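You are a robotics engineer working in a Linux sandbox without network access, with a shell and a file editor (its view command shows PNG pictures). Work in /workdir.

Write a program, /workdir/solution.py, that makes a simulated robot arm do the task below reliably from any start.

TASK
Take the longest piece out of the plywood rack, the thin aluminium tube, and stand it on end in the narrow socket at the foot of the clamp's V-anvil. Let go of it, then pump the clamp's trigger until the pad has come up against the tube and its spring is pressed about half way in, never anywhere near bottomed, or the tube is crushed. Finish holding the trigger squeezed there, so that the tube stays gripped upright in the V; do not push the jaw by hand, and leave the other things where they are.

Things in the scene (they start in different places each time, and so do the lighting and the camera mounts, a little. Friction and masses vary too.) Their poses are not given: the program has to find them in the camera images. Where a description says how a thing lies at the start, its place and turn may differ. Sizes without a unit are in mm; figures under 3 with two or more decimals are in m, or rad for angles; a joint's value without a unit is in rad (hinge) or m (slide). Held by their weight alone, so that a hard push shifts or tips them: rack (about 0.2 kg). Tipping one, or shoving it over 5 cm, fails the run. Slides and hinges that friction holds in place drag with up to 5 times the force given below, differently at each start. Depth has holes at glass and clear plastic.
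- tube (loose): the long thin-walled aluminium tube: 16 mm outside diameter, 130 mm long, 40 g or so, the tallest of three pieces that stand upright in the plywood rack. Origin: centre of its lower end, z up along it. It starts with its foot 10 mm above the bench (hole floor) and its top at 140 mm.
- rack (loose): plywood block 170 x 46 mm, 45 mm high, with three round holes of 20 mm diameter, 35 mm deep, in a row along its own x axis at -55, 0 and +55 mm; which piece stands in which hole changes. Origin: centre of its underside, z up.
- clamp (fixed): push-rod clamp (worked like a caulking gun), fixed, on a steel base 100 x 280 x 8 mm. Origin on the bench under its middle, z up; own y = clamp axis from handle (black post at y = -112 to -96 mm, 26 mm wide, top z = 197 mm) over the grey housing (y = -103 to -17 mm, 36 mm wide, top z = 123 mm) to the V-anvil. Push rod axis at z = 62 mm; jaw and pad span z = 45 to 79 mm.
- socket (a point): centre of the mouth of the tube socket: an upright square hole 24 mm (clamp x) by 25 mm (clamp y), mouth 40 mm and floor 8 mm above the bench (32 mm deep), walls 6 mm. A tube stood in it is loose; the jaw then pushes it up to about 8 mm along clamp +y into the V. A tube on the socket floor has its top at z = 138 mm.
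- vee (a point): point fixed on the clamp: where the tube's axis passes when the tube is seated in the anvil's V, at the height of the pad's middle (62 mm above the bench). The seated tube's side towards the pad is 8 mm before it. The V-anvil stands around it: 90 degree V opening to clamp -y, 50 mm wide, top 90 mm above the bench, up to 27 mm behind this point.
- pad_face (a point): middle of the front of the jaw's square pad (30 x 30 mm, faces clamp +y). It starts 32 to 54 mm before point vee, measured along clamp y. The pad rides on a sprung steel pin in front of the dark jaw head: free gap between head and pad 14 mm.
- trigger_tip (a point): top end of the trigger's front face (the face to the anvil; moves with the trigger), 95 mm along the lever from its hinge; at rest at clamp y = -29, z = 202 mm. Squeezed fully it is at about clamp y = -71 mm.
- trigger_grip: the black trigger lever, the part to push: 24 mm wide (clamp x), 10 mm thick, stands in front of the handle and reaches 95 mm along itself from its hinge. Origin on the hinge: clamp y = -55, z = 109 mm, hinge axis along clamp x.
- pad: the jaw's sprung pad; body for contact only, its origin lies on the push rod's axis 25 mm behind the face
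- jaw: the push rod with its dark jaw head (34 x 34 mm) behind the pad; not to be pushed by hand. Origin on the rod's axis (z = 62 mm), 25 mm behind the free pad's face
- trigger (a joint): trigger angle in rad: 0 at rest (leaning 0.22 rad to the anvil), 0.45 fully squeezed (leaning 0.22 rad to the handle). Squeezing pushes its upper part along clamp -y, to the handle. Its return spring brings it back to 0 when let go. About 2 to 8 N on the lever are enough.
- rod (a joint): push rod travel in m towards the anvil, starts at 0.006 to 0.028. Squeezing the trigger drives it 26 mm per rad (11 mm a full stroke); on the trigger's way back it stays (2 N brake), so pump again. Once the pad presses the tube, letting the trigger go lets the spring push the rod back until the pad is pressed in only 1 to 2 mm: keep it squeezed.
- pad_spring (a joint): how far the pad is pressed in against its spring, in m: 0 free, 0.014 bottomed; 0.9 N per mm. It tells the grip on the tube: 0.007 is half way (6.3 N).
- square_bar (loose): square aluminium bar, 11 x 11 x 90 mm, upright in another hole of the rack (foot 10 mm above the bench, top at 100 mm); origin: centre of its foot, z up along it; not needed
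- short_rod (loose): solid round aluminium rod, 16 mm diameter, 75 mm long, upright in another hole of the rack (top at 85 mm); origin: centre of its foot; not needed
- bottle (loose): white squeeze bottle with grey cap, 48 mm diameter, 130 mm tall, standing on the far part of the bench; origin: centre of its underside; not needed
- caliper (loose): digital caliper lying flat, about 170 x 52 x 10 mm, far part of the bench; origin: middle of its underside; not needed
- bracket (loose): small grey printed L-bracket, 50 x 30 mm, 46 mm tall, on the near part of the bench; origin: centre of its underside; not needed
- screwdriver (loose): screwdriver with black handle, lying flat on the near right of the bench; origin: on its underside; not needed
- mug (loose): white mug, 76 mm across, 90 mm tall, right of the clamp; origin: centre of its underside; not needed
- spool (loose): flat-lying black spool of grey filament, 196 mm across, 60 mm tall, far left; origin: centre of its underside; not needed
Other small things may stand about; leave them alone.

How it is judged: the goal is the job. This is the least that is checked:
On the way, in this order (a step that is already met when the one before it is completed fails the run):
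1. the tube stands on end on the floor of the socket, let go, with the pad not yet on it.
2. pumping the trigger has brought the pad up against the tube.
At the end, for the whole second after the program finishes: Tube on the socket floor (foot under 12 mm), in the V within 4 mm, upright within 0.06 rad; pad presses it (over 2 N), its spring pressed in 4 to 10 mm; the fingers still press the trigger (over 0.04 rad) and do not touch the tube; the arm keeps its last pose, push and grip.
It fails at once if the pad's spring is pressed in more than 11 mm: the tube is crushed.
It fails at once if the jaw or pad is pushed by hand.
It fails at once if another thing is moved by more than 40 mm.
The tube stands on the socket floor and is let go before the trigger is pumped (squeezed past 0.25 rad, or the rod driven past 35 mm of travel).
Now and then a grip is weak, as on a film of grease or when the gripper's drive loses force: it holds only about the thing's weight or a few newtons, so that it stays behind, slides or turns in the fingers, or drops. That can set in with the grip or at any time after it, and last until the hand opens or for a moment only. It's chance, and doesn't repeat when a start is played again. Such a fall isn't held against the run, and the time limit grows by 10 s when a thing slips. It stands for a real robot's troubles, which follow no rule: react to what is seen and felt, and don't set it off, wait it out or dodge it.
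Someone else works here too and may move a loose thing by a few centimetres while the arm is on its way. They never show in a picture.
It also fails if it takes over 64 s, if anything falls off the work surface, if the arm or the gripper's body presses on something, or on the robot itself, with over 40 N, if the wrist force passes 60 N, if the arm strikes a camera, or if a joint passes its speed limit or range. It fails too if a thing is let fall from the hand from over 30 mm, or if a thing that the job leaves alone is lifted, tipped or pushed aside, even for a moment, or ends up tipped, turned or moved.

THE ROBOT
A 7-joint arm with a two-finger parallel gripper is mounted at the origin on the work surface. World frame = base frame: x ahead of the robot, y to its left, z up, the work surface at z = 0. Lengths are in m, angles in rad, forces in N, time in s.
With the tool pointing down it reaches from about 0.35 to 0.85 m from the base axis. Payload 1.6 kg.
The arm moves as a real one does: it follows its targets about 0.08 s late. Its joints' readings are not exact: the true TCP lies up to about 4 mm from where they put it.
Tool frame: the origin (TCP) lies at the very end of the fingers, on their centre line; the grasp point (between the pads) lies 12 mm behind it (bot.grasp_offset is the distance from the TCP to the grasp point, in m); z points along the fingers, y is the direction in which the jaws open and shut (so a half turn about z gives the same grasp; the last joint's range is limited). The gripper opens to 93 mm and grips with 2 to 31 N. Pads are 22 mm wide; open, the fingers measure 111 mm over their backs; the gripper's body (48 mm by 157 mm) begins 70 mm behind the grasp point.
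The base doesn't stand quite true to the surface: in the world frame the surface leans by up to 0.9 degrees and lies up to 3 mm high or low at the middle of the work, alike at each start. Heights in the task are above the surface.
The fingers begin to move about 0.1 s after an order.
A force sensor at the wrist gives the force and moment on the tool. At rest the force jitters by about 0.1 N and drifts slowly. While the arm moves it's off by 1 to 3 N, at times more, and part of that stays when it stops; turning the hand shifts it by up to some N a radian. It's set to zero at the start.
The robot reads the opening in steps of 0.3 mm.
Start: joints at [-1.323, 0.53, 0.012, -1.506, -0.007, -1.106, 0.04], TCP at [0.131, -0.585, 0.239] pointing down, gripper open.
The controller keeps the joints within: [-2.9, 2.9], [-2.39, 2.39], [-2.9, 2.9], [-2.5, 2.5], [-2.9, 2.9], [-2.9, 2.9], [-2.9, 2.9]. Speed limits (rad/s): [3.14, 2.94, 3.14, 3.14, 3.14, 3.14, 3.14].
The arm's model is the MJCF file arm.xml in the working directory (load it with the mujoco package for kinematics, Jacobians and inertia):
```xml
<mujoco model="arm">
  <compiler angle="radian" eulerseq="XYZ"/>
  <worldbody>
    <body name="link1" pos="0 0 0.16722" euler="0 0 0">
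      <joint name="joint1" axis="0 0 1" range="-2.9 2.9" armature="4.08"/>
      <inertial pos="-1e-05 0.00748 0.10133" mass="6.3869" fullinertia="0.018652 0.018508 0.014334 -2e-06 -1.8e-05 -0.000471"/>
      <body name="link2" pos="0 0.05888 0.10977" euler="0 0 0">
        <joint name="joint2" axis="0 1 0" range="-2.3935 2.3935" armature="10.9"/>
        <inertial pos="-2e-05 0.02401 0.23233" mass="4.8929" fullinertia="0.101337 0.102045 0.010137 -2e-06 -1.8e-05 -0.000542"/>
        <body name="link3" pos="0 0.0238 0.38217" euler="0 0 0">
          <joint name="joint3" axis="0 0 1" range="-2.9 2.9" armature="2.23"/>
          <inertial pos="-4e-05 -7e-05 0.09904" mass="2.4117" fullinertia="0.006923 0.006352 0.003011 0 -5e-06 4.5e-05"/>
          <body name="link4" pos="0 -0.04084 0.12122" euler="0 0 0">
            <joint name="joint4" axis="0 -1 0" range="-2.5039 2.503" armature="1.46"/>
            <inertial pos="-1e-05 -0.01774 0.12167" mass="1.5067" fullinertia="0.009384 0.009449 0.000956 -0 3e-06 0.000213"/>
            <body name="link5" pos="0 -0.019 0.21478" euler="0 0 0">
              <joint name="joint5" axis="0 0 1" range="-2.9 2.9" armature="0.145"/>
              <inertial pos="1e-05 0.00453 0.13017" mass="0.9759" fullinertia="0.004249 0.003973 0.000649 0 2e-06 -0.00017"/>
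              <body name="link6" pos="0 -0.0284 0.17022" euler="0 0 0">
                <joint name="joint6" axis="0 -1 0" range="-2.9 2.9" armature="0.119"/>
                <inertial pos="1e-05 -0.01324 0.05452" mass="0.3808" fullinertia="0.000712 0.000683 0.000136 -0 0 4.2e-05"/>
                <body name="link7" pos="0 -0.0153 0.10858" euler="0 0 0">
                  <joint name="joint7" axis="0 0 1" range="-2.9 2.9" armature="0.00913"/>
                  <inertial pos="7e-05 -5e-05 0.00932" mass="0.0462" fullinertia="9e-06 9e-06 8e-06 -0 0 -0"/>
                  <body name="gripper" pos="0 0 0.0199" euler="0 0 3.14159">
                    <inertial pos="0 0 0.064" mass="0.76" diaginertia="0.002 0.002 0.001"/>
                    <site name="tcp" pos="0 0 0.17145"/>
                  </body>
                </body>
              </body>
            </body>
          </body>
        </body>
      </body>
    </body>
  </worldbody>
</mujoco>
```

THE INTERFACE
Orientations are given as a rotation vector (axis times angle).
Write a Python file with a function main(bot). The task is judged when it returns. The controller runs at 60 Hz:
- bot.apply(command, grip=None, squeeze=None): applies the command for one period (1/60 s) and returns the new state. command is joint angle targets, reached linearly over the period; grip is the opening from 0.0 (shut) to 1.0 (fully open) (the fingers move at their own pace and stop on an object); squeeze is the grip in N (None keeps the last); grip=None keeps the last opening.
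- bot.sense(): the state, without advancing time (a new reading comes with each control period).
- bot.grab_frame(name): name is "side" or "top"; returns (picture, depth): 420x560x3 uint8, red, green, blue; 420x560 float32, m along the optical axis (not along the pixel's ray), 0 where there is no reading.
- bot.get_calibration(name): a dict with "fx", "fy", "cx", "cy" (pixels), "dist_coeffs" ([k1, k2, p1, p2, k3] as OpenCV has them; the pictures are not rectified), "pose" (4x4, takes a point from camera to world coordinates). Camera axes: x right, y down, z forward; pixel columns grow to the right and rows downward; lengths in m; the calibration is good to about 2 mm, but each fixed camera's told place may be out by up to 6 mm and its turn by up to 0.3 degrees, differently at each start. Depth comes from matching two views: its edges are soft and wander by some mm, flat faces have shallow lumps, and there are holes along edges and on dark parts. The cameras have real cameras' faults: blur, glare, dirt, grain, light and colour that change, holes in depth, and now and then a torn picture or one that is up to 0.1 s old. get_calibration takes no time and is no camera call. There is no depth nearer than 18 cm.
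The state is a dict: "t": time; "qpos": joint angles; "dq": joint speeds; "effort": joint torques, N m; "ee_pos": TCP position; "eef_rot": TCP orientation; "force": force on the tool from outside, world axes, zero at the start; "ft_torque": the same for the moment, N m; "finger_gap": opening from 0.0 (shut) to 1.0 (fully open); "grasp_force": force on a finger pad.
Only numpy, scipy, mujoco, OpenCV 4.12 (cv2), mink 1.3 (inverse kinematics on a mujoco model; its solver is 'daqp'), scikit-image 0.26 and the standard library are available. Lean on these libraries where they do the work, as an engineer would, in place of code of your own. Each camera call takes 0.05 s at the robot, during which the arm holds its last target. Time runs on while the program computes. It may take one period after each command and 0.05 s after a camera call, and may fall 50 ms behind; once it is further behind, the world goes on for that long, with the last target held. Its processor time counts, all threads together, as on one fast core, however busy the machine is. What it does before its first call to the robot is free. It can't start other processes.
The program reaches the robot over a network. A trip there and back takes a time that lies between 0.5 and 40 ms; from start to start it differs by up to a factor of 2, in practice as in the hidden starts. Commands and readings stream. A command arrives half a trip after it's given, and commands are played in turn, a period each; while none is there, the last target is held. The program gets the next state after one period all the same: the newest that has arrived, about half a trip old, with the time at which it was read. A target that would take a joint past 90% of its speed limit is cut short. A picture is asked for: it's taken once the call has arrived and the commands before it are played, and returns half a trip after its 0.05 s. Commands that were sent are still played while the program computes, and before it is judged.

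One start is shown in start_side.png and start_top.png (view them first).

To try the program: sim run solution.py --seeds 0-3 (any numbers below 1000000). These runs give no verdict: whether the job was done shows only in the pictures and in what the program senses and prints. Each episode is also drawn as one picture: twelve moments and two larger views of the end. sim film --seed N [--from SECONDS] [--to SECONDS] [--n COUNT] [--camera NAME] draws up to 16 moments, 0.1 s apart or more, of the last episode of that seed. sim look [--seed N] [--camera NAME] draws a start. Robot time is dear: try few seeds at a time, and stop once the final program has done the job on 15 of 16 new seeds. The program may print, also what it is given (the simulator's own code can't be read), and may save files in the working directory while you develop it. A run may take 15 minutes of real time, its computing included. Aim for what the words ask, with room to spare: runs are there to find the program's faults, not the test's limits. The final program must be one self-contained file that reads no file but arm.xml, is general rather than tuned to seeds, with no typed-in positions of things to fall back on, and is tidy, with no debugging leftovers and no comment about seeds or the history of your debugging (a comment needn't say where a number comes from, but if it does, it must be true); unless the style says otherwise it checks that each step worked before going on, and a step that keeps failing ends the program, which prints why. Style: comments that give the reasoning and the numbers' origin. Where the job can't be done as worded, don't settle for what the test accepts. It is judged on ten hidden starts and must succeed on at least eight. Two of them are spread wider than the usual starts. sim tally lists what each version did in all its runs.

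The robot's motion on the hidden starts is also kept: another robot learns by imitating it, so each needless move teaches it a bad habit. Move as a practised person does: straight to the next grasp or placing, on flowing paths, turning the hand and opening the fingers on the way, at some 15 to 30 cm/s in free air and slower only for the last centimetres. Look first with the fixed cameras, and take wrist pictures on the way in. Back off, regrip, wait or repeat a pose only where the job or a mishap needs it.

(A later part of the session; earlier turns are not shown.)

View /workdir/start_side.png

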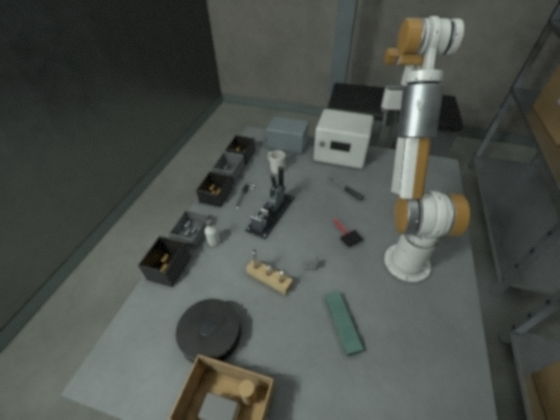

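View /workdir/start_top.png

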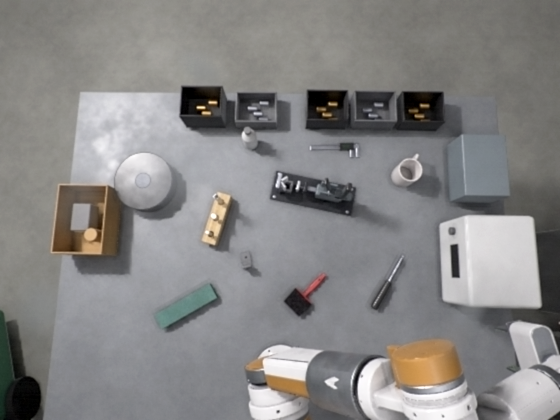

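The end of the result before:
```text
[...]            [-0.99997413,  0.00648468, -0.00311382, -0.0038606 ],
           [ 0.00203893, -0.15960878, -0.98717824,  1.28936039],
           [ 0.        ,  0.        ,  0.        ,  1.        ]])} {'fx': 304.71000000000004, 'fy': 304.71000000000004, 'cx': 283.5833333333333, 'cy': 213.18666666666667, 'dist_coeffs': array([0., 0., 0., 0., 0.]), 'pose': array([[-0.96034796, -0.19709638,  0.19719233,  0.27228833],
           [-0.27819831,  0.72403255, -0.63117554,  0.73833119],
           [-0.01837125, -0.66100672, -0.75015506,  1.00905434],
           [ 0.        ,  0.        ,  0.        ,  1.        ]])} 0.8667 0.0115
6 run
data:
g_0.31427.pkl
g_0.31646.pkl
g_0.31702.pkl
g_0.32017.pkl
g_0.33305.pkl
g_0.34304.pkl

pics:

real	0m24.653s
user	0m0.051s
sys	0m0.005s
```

```bash
cd /workdir; i=0; for k in 0.31702 0.31646 0.31427 0.34304 0.33305 0.32017; do mv data/g_$k.pkl data/s$i.pkl; i=$((i+1)); done
cat > v.py <<'E'
import numpy as np,pickle,cv2
D=[pickle.load(open(f'data/s{i}.pkl','rb')) for i in range(6)]
for n in ('top','side'):
    ims=[d[n][0][0] for d in D]
    cv2.imwrite(f'pics/all_{n}.png',np.vstack([np.hstack(ims[:3]),np.hstack(ims[3:])])[...,::-1])
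E
python v.py; python -c "import matplotlib; print(1)"; sim look --seed 0; sim look --seed 0 --camera foo
```

View /workdir/pics/all_top.png

View /workdir/pics/all_side.png

```text
picture: /workdir/pics/look_1.png
Traceback (most recent call last):
  File "<string>", line 1, in <module>
    import matplotlib; print(1)
    ^^^^^^^^^^^^^^^^^
ModuleNotFoundError: No module named 'matplotlib'
refused: cameras: side, top
```

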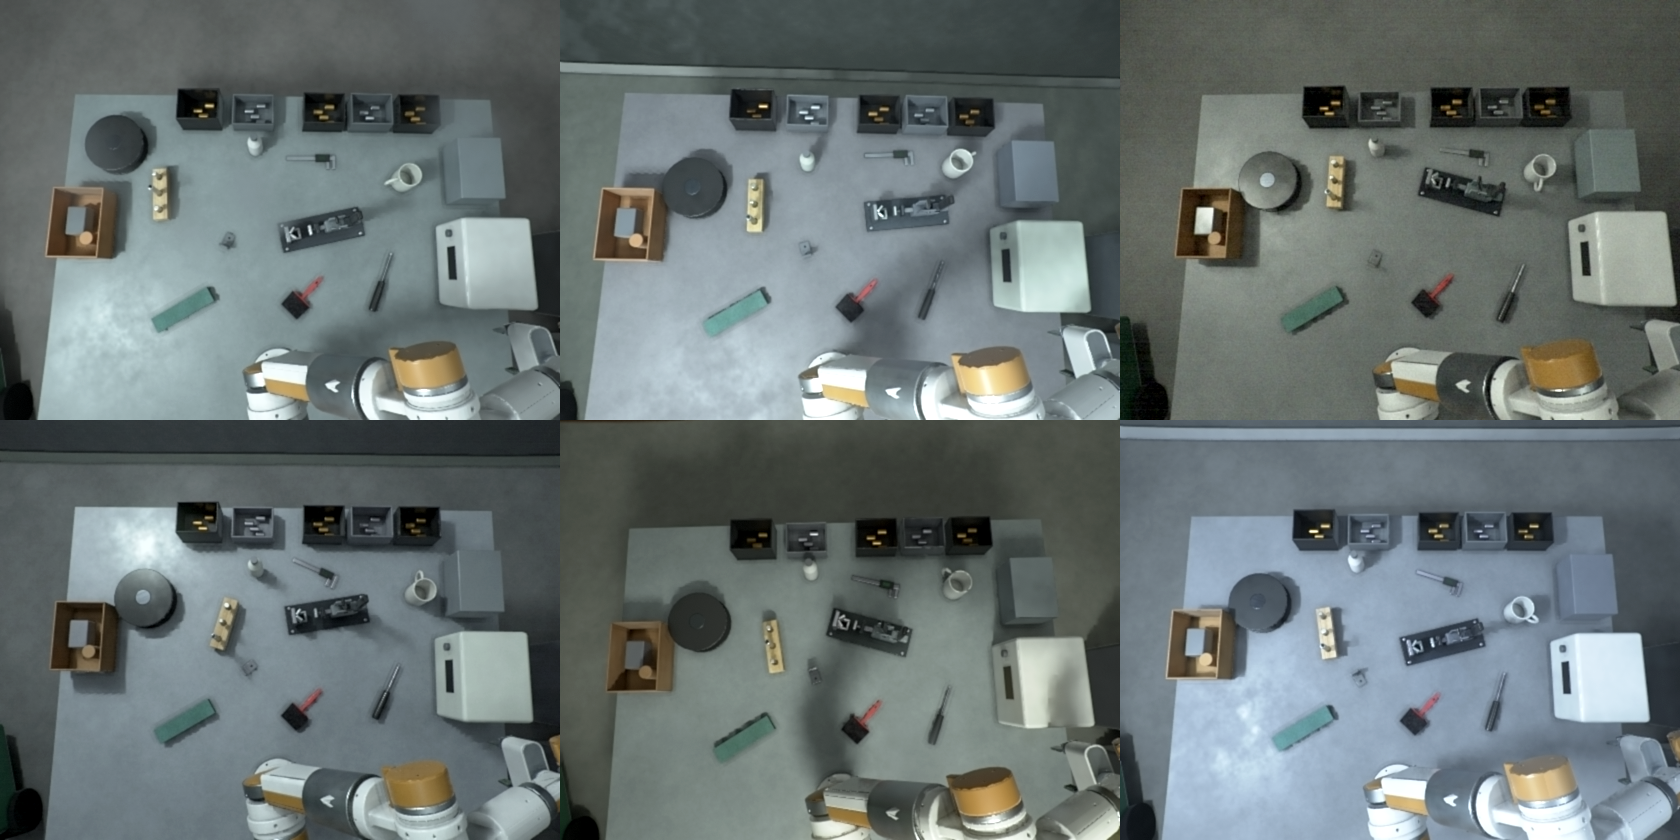

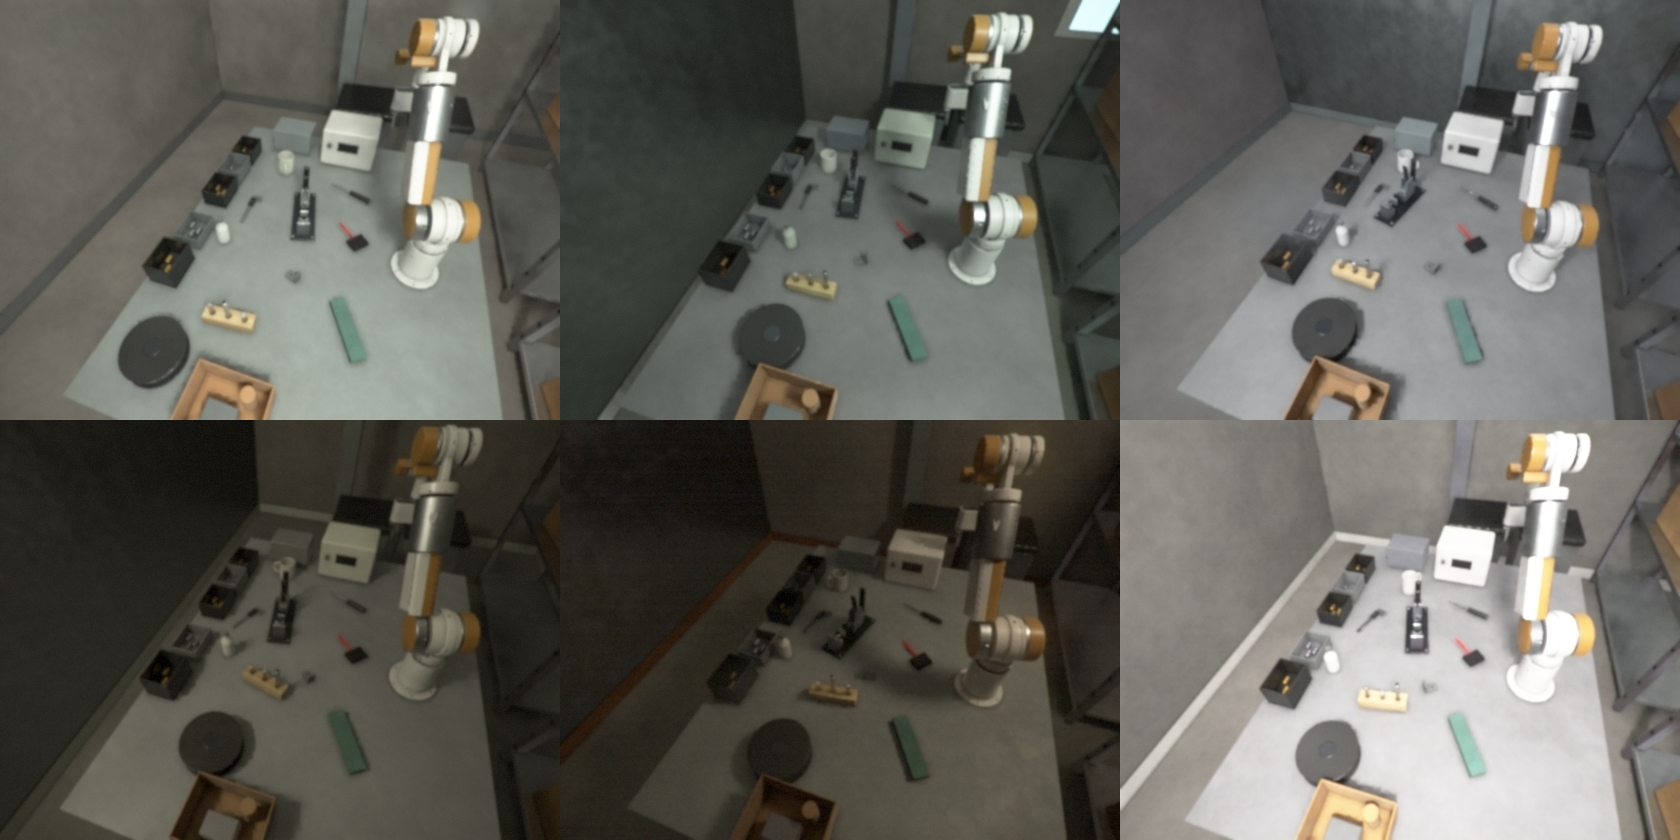

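```bash
cd /workdir; cat > common.py <<'E'
import numpy as np,pickle,cv2
def rays(c):
    K=np.array([[c['fx'],0,c['cx']],[0,c['fy'],c['cy']],[0,0,1]])
    u,v=np.meshgrid(np.arange(560.),np.arange(420.))
    p=cv2.undistortPoints(np.stack([u,v],-1).reshape(-1,1,2),K,np.array(c['dist_coeffs'])).reshape(420,560,2)
    return np.dstack([p,np.ones((420,560))])@c['pose'][:3,:3].T
def cloud(c,d): return rays(c)*d[...,None]+c['pose'][:3,3]
def avg(fr):
    im=np.median([f[0] for f in fr],0); ds=np.array([f[1] for f in fr]); n=(ds>0).sum(0)
    return im,ds.sum(0)/np.maximum(n,1)
def hcol(z,ok,m=0.2):
    h=cv2.applyColorMap(np.clip((z+0.01)/m*255,0,255).astype('uint8'),cv2.COLORMAP_TURBO);h[~ok]=0;return h
E
cat > v.py <<'E'
from common import *
D=[pickle.load(open(f'data/s{i}.pkl','rb')) for i in range(6)]
def mk(n,cs,w,h,s,name):
  rows=[]
  for d,(u,v) in zip(D,cs):
    im,dep=avg(d[n]);P=cloud(d[n+'_cal'],dep);d1=d[n][0][1];P1=cloud(d[n+'_cal'],d1)
    sl=np.s_[v-h:v+h,u-w:u+w]
    a=im[sl];a=np.clip((a/np.percentile(a,99.5))**.7*255,0,255).astype('uint8')[...,::-1]
    rows.append(np.hstack([cv2.resize(a,None,fx=s,fy=s,interpolation=cv2.INTER_CUBIC)]+[cv2.resize(hcol(p[...,2],q>0)[sl],None,fx=s,fy=s,interpolation=0) for p,q in((P,dep),(P1,d1))]))
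  cv2.imwrite(f'pics/{name}.png',np.vstack(rows) if w>h*1.5 else np.hstack([np.vstack(rows[:3]),np.vstack(rows[3:])]))
mk('top',[(322,228),(348,212),(342,190),(327,193),(308,212),(321,220)],54,30,5,'a')
mk('top',[(162,193),(197,203),(216,183),(226,203),(213,223),(206,212)],24,36,6,'b')
mk('side',[(228,315),(251,285),(237,272),(265,260),(273,270),(262,277)],34,34,4,'c')
mk('side',[(303,205),(290,188),(280,192),(282,188),(288,205),(296,197)],34,44,4,'d')
E
python v.py
```

View /workdir/pics/a.png

View /workdir/pics/b.png

View /workdir/pics/c.png

View /workdir/pics/d.png

View /workdir/pics/look_1.png

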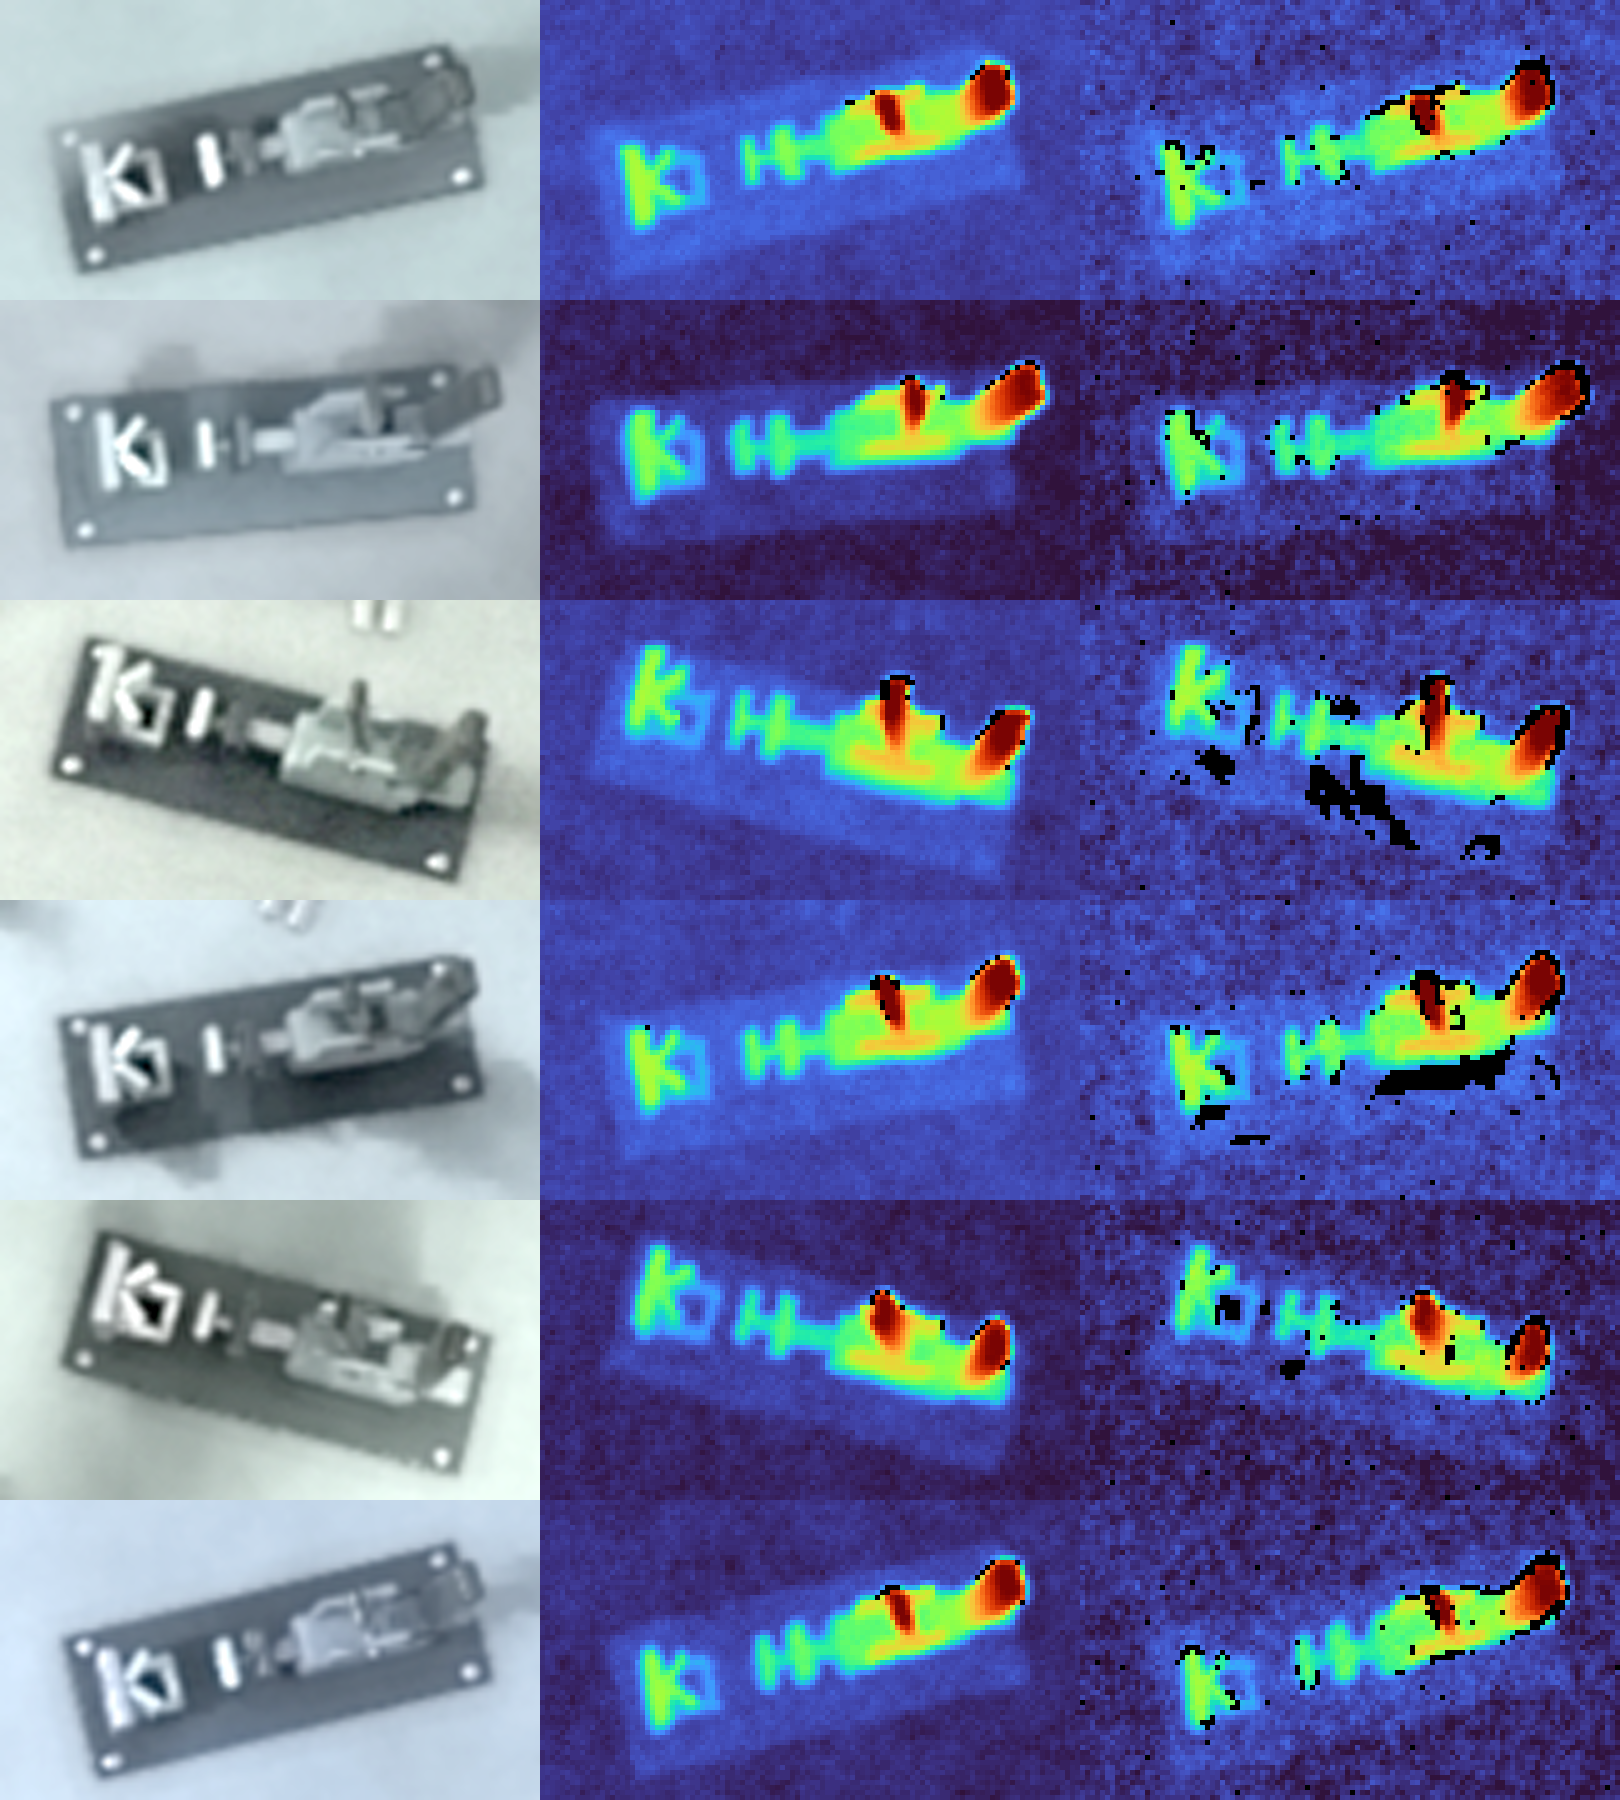

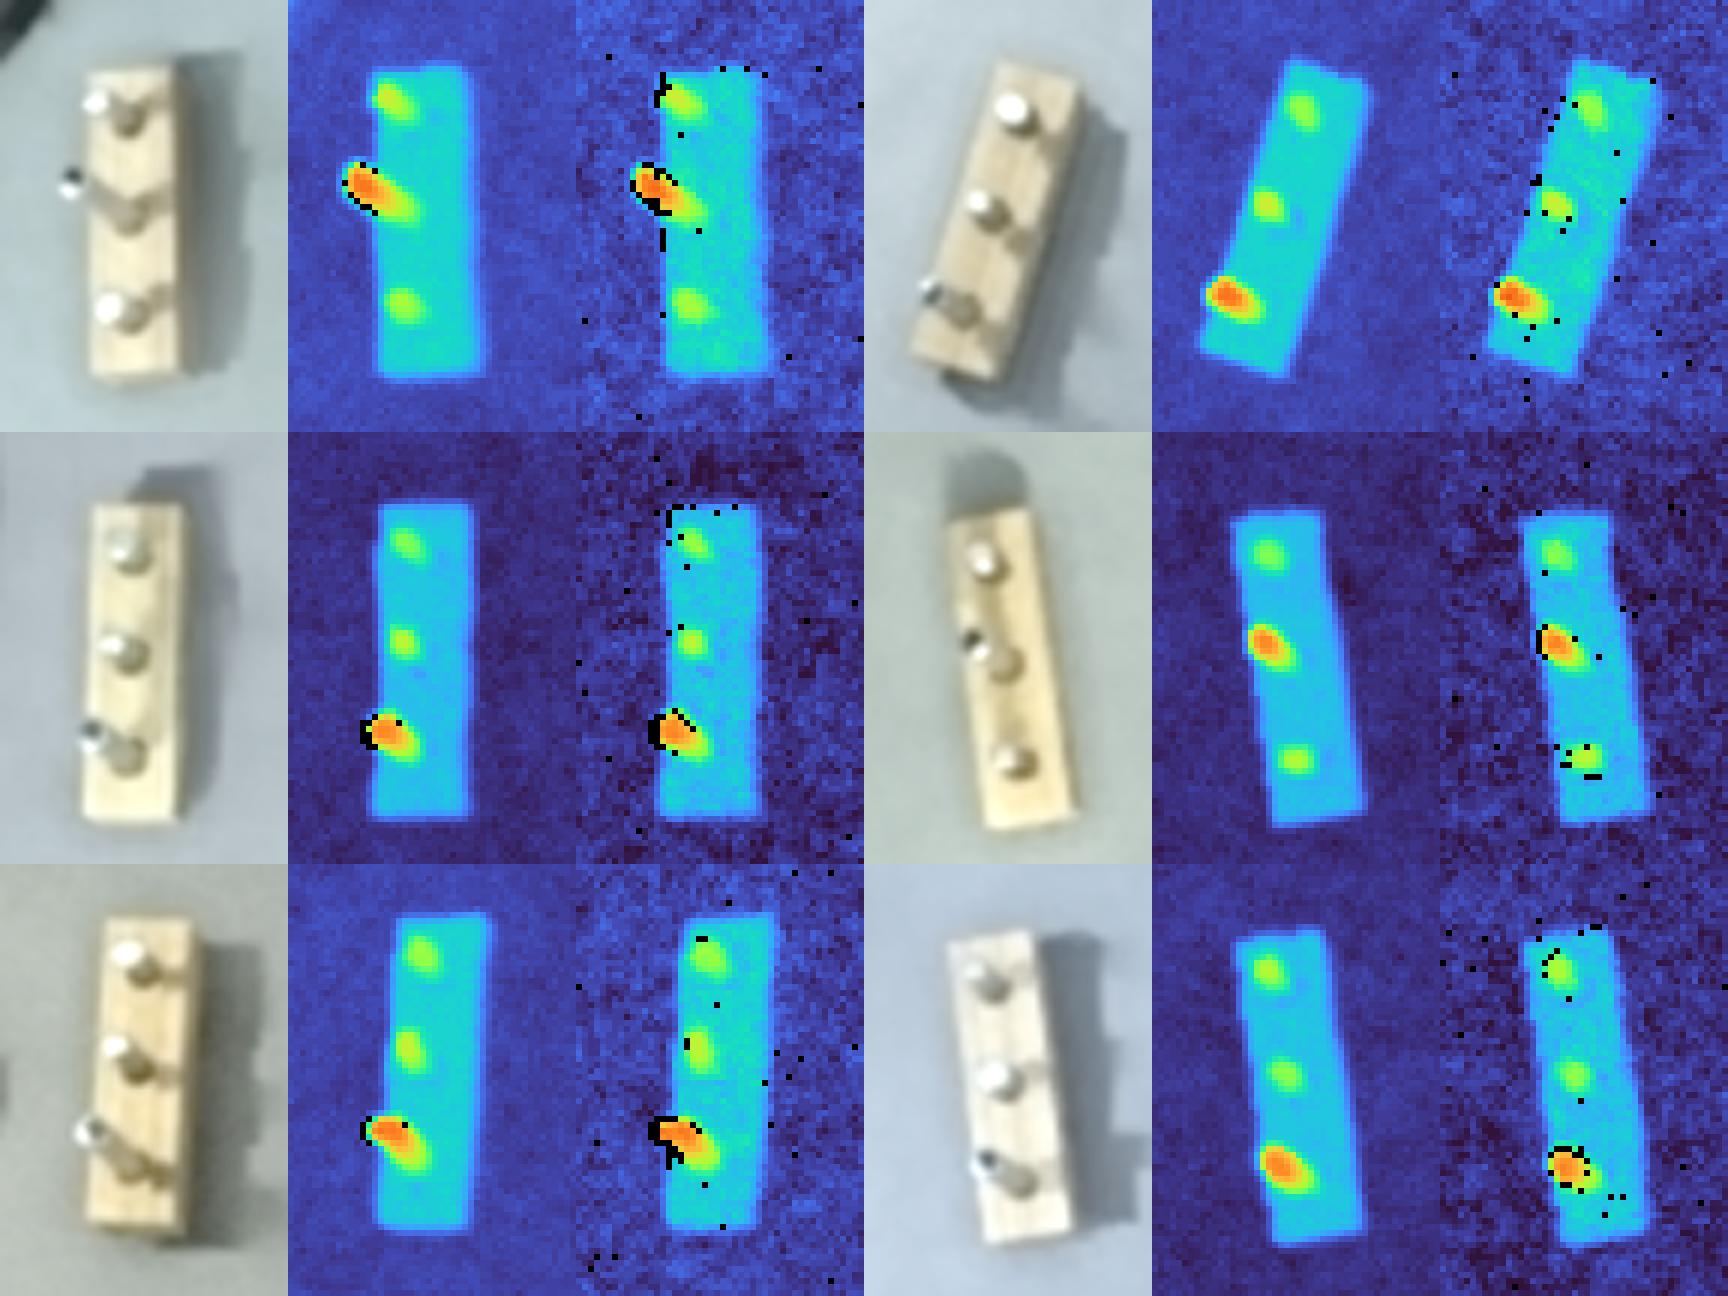

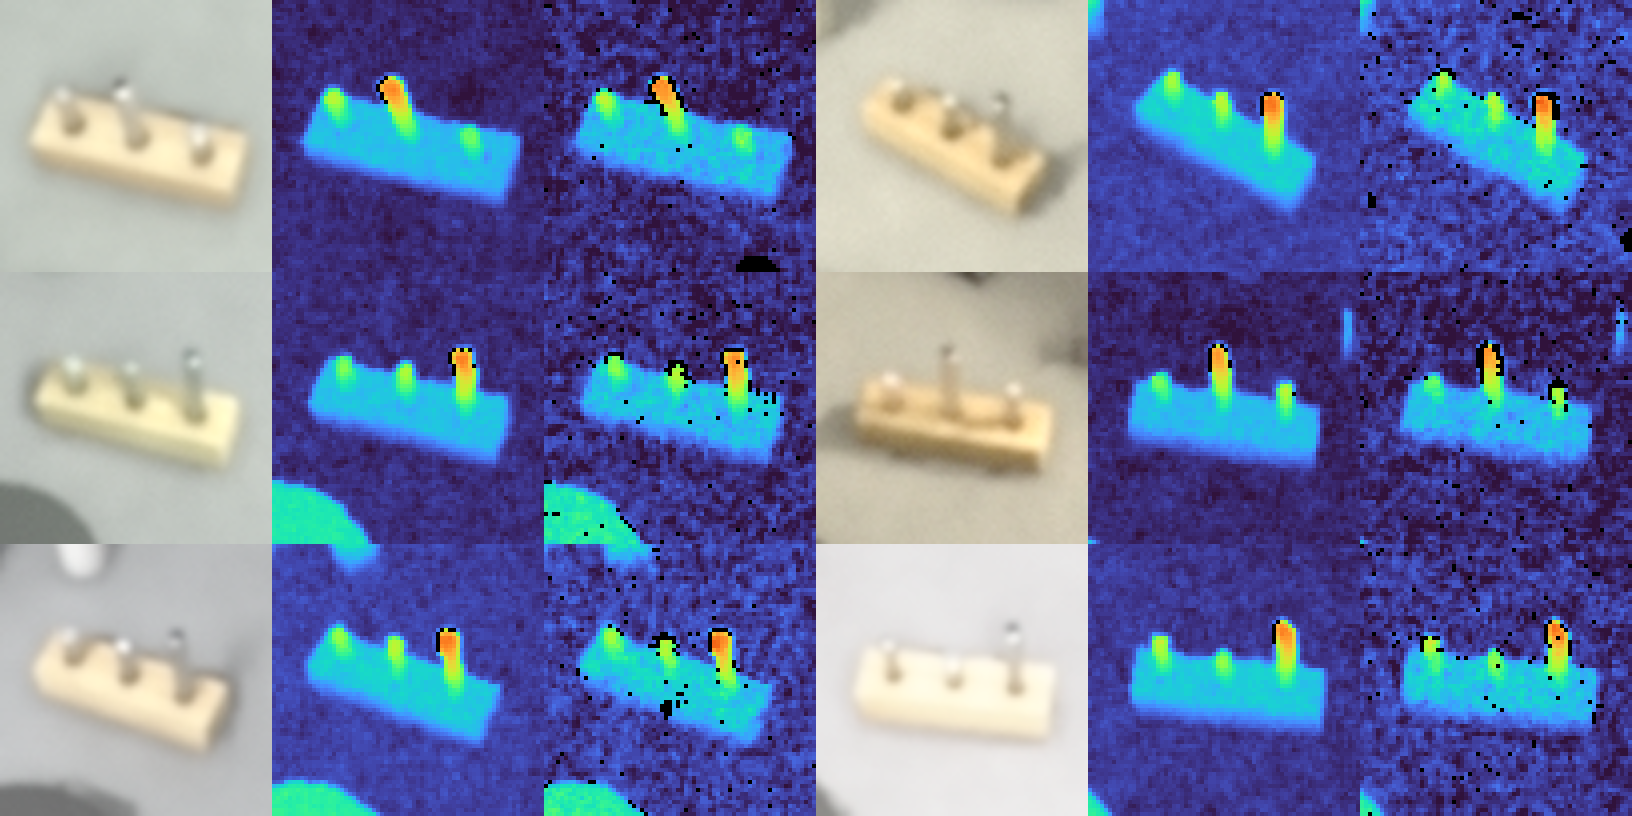

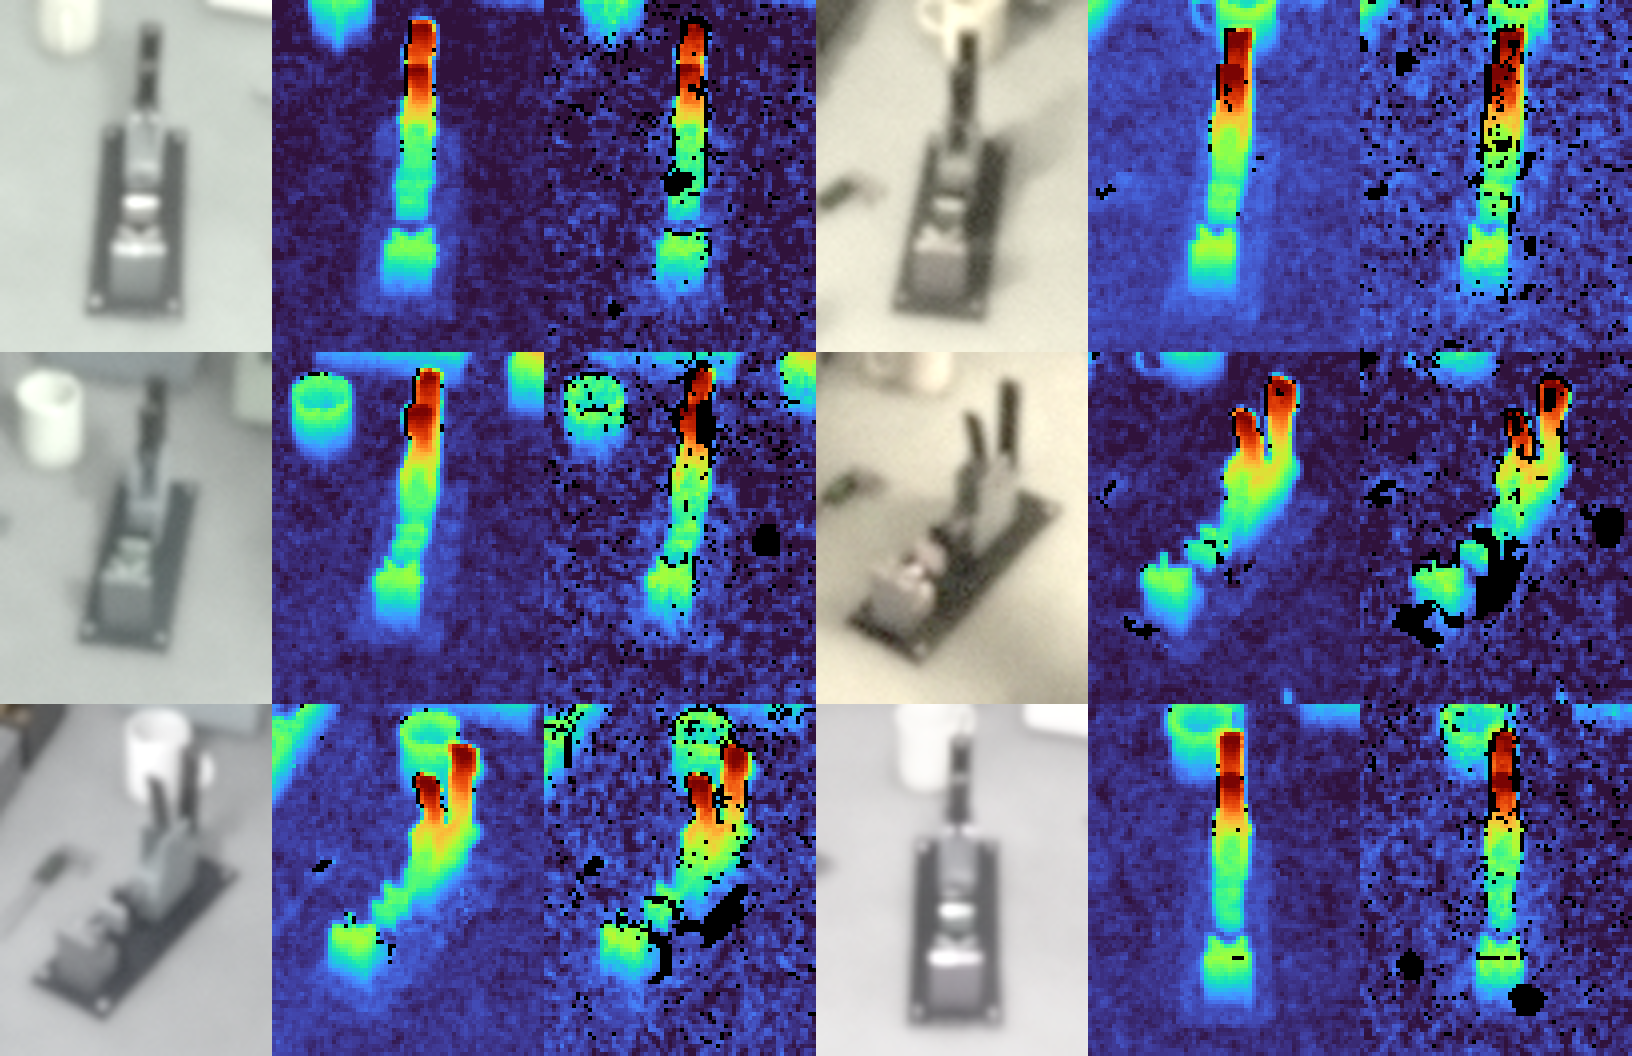

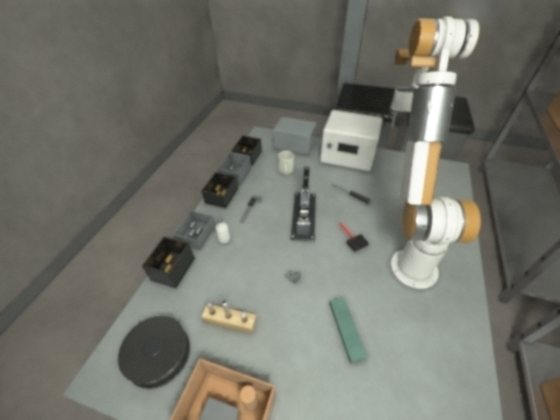

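```bash
cd /workdir; cat >> common.py <<'E'
from scipy import ndimage as ni
from scipy.optimize import least_squares
def plane(P,ok):
    m=ok&(P[...,0]>.25)&(P[...,0]<.85)&(abs(P[...,1]-.05)<.5)&(abs(P[...,2])<.03)
    p=P[m][::3];A=np.c_[p[:,0]-.55,p[:,1],np.ones(len(p))];k=np.ones(len(p),bool)
    for t in (.01,.005,.004,.004):
        c=np.linalg.lstsq(A[k],p[k,2],rcond=None)[0];k=abs(A@c-p[:,2])<t
    return c,np.std((A@c-p[:,2])[k])
def proj(c,p):
    q=(p-c['pose'][:3,3])@c['pose'][:3,:3];x=q[...,:2]/q[...,2:];r=(x**2).sum(-1,keepdims=True);k=c['dist_coeffs']
    return x*(1+k[0]*r+k[1]*r*r)*[c['fx'],c['fy']]+[c['cx'],c['cy']]
def w(pose,pl,l):
    n=np.array([-pl[0],-pl[1],1]);c,s=np.cos(pose[2]),np.sin(pose[2])
    x=pose[0]+c*l[...,0]-s*l[...,1];y=pose[1]+s*l[...,0]+c*l[...,1]
    return np.stack([x,y,pl[0]*(x-.55)+pl[1]*y+pl[2]],-1)+l[...,2:]*n
def samp(im,uv): return cv2.remap(im.astype('f4'),uv[...,0].astype('f4'),uv[...,1].astype('f4'),cv2.INTER_CUBIC)
E
cat > v.py <<'E'
from common import *
np.set_printoptions(precision=4,suppress=True)
D=[pickle.load(open(f'data/s{i}.pkl','rb')) for i in range(6)]
acc={};pts=[];pts2=[]
for d in D:
  for n in ('side','top'):
    c=d[n+'_cal'];im,dep=avg(d[n]);P=cloud(c,dep);pl,sd=plane(P,dep>0);print(n,pl,round(sd,4),end=' ')
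    H=P[...,2]-(pl[0]*(P[...,0]-.55)+pl[1]*P[...,1]+pl[2])
    m=(H>.125)&(H<.15)&(P[...,1]>.15)&(P[...,1]<.45)&(P[...,0]>.4)&(P[...,0]<.72);print(P[m].mean(0),end=' ')
  m=(H>.06)&(H<.22)&(abs(P[...,0]-.55)<.2)&(abs(P[...,1]+.15)<.2);l,k=ni.label(m);m=l==np.argmax(np.bincount(l[m]))
  p=P[m&(H<.13)][:,:2];u=np.linalg.svd(p-p.mean(0),full_matrices=False)[2][0];u*=np.sign(u[1])
  o=P[m&(H>.185)][:,:2];o=o[(o-o.mean(0))@u<0].mean(0)+.104*u
  pose=np.r_[o,np.arctan2(-u[0],u[1])];g=im.mean(2);p0=pose.copy()
  for it,R in enumerate((.014,.008,.008)):
    E=[((sx*.05,y),(sx,0)) for sx in(-1,1) for y in np.linspace(-.11 if sx<0 else 0,.11,20)]+[((x,.14),(0,1)) for x in np.linspace(-.028,.028,8)]+[((x,-.14),(0,-1)) for x in np.linspace(-.03,-.015,3)]
    e=np.array([a for a,b in E]);nn=np.array([b for a,b in E]);t=np.arange(-R,R,.00025)
    L=e[:,None]+nn[:,None]*t[None,:,None];L=np.dstack([L,np.full(L.shape[:2],.006)])
    pr=ni.gaussian_filter1d(samp(g,proj(c,w(pose,pl,L))),6,axis=1,order=1);off=t[pr.argmax(1)]
    A=np.c_[nn,e[:,0]*nn[:,1]-e[:,1]*nn[:,0],np.ones(len(e))]
    r=least_squares(lambda x:A@x-off,np.zeros(4),loss='cauchy',f_scale=.0007,gtol=1e-14);x=r.x
    cs,sn=np.cos(pose[2]),np.sin(pose[2]);pose+=[cs*x[0]-sn*x[1],sn*x[0]+cs*x[1],x[2]]
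  print('\n   ',pose,pose-p0,x[3],np.median(abs(r.fun)),r.fun[-3:])
  X,Y=np.meshgrid(np.arange(-.06,.06,.00025),np.arange(-.15,.15,.00025),indexing='ij')
  for z in (.01,.04,.09):
    a=samp(g,proj(c,w(pose,pl,np.dstack([X,Y,X*0+z]))));acc.setdefault(z,[]).append(a/np.percentile(a,99))
    if z==.01:
      b=ni.gaussian_filter(a,6)
      for sx in(-1,1):
        for sy in(-1,1):
          mm=np.hypot(X-sx*.038,Y-sy*.128)<.006;i=np.argmax(b*mm);print('(%.1f %.1f)'%(X.flat[i]*1e3,Y.flat[i]*1e3),end='')
      print()
  q=P[...,:2]-H[...,None]*[-pl[0],-pl[1]]-pose[:2];pts.append(np.dstack([q@[cs,sn],q@[-sn,cs],H])[dep>0])
o=[np.clip(np.mean(v,0)*255,0,255).astype('uint8') for v in acc.values()]
p=np.vstack(pts);p=p[(abs(p[:,0])<.008)&(abs(p[:,1])<.149)&(p[:,2]<.21)&(p[:,2]>0)]
s=np.zeros((840,1200),'uint8')
for a in p: cv2.circle(s,(int((a[1]+.15)*4000),839-int(a[2]*4000)),2,255,-1)
o=cv2.cvtColor(np.vstack(o+[s]),cv2.COLOR_GRAY2BGR)
for y in range(-140,150,20):
    o[::4,(y+150)*4]=(0,0,255);cv2.putText(o,str(y),((y+150)*4,980),0,.5,(0,0,255))
cv2.imwrite('pics/a.png',o)
E
python v.py
```

View /workdir/pics/a.png

```text
side [ 0.0005  0.0048 -0.0054] 0.0019 [0.5743 0.4029 0.1308] top [0.002  0.0032 0.0043] 0.0016 [0.5761 0.3996 0.139 ] 
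    [ 0.4691 -0.1363  0.2197] [ 0.0058 -0.0133 -0.0091] 0.0005360537477707736 0.00026573633784210437 [ 0.0005 -0.001  -0.0007]
(-39.2 -122.7)(-40.0 126.3)(40.5 -123.0)(39.0 127.0)
side [ 0.0025  0.0036 -0.0026] 0.0019 [0.491  0.259  0.1328] top [ 0.0041  0.0081 -0.0044] 0.0016 [0.4889 0.2629 0.1326] 
    [ 0.5324 -0.2335  0.1104] [ 0.0006 -0.0111  0.0184] 0.0016425621000892298 0.0005631635948985445 [-0.0001  0.0002  0.0009]
(-40.7 -124.0)(-40.0 126.3)(39.5 -125.0)(39.5 125.3)
side [0.0084 0.0052 0.0012] 0.0019 [0.5646 0.2514 0.136 ] top [0.0046 0.005  0.0019] 0.0016 [0.5624 0.2423 0.1362] 
    [ 0.589  -0.1752 -0.2696] [-0.0033 -0.0135  0.0211] 0.00048030923483936193 0.00023187138477869353 [ 0.0008 -0.0002  0.0003]
(-39.5 -122.2)(-40.5 128.3)(43.0 -124.7)(39.5 122.3)
side [ 0.0052 -0.0008  0.0034] 0.0019 [0.4746 0.2066 0.1377] top [ 0.0032 -0.0007  0.0043] 0.0017 [0.4699 0.1954 0.1382] 
    [ 0.5643 -0.1626  0.1731] [ 0.0026 -0.0124  0.0071] 0.0004415295798692657 0.0002899431611433307 [0.0012 0.0014 0.0019]
(-38.7 -123.0)(-38.7 126.3)(41.5 -123.2)(41.8 126.3)
side [ 0.0023  0.0044 -0.0047] 0.0019 [0.5016 0.2127 0.1286] top [ 0.0035  0.0047 -0.0038] 0.0017 [0.4985 0.2129 0.132 ] 
    [ 0.5404 -0.108  -0.2934] [-0.0002 -0.0113  0.0045] 0.0013321032330311999 0.0003614982509365255 [0.003  0.0023 0.0025]
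(-40.5 -123.5)(-40.0 125.8)(38.8 -125.5)(35.3 122.8)
side [ 0.0066  0.0048 -0.0008] 0.0019 [0.4608 0.2284 0.1322] top [ 0.0046  0.0032 -0.0019] 0.0017 [0.458  0.2269 0.1324] 
    [ 0.4858 -0.1527  0.2371] [ 0.0034 -0.0107  0.004 ] 0.0001782123384871758 0.00017176066592645539 [ 0.0005 -0.     -0.0005]
(-39.7 -123.2)(-39.7 129.0)(39.3 -123.7)(39.8 126.8)
```

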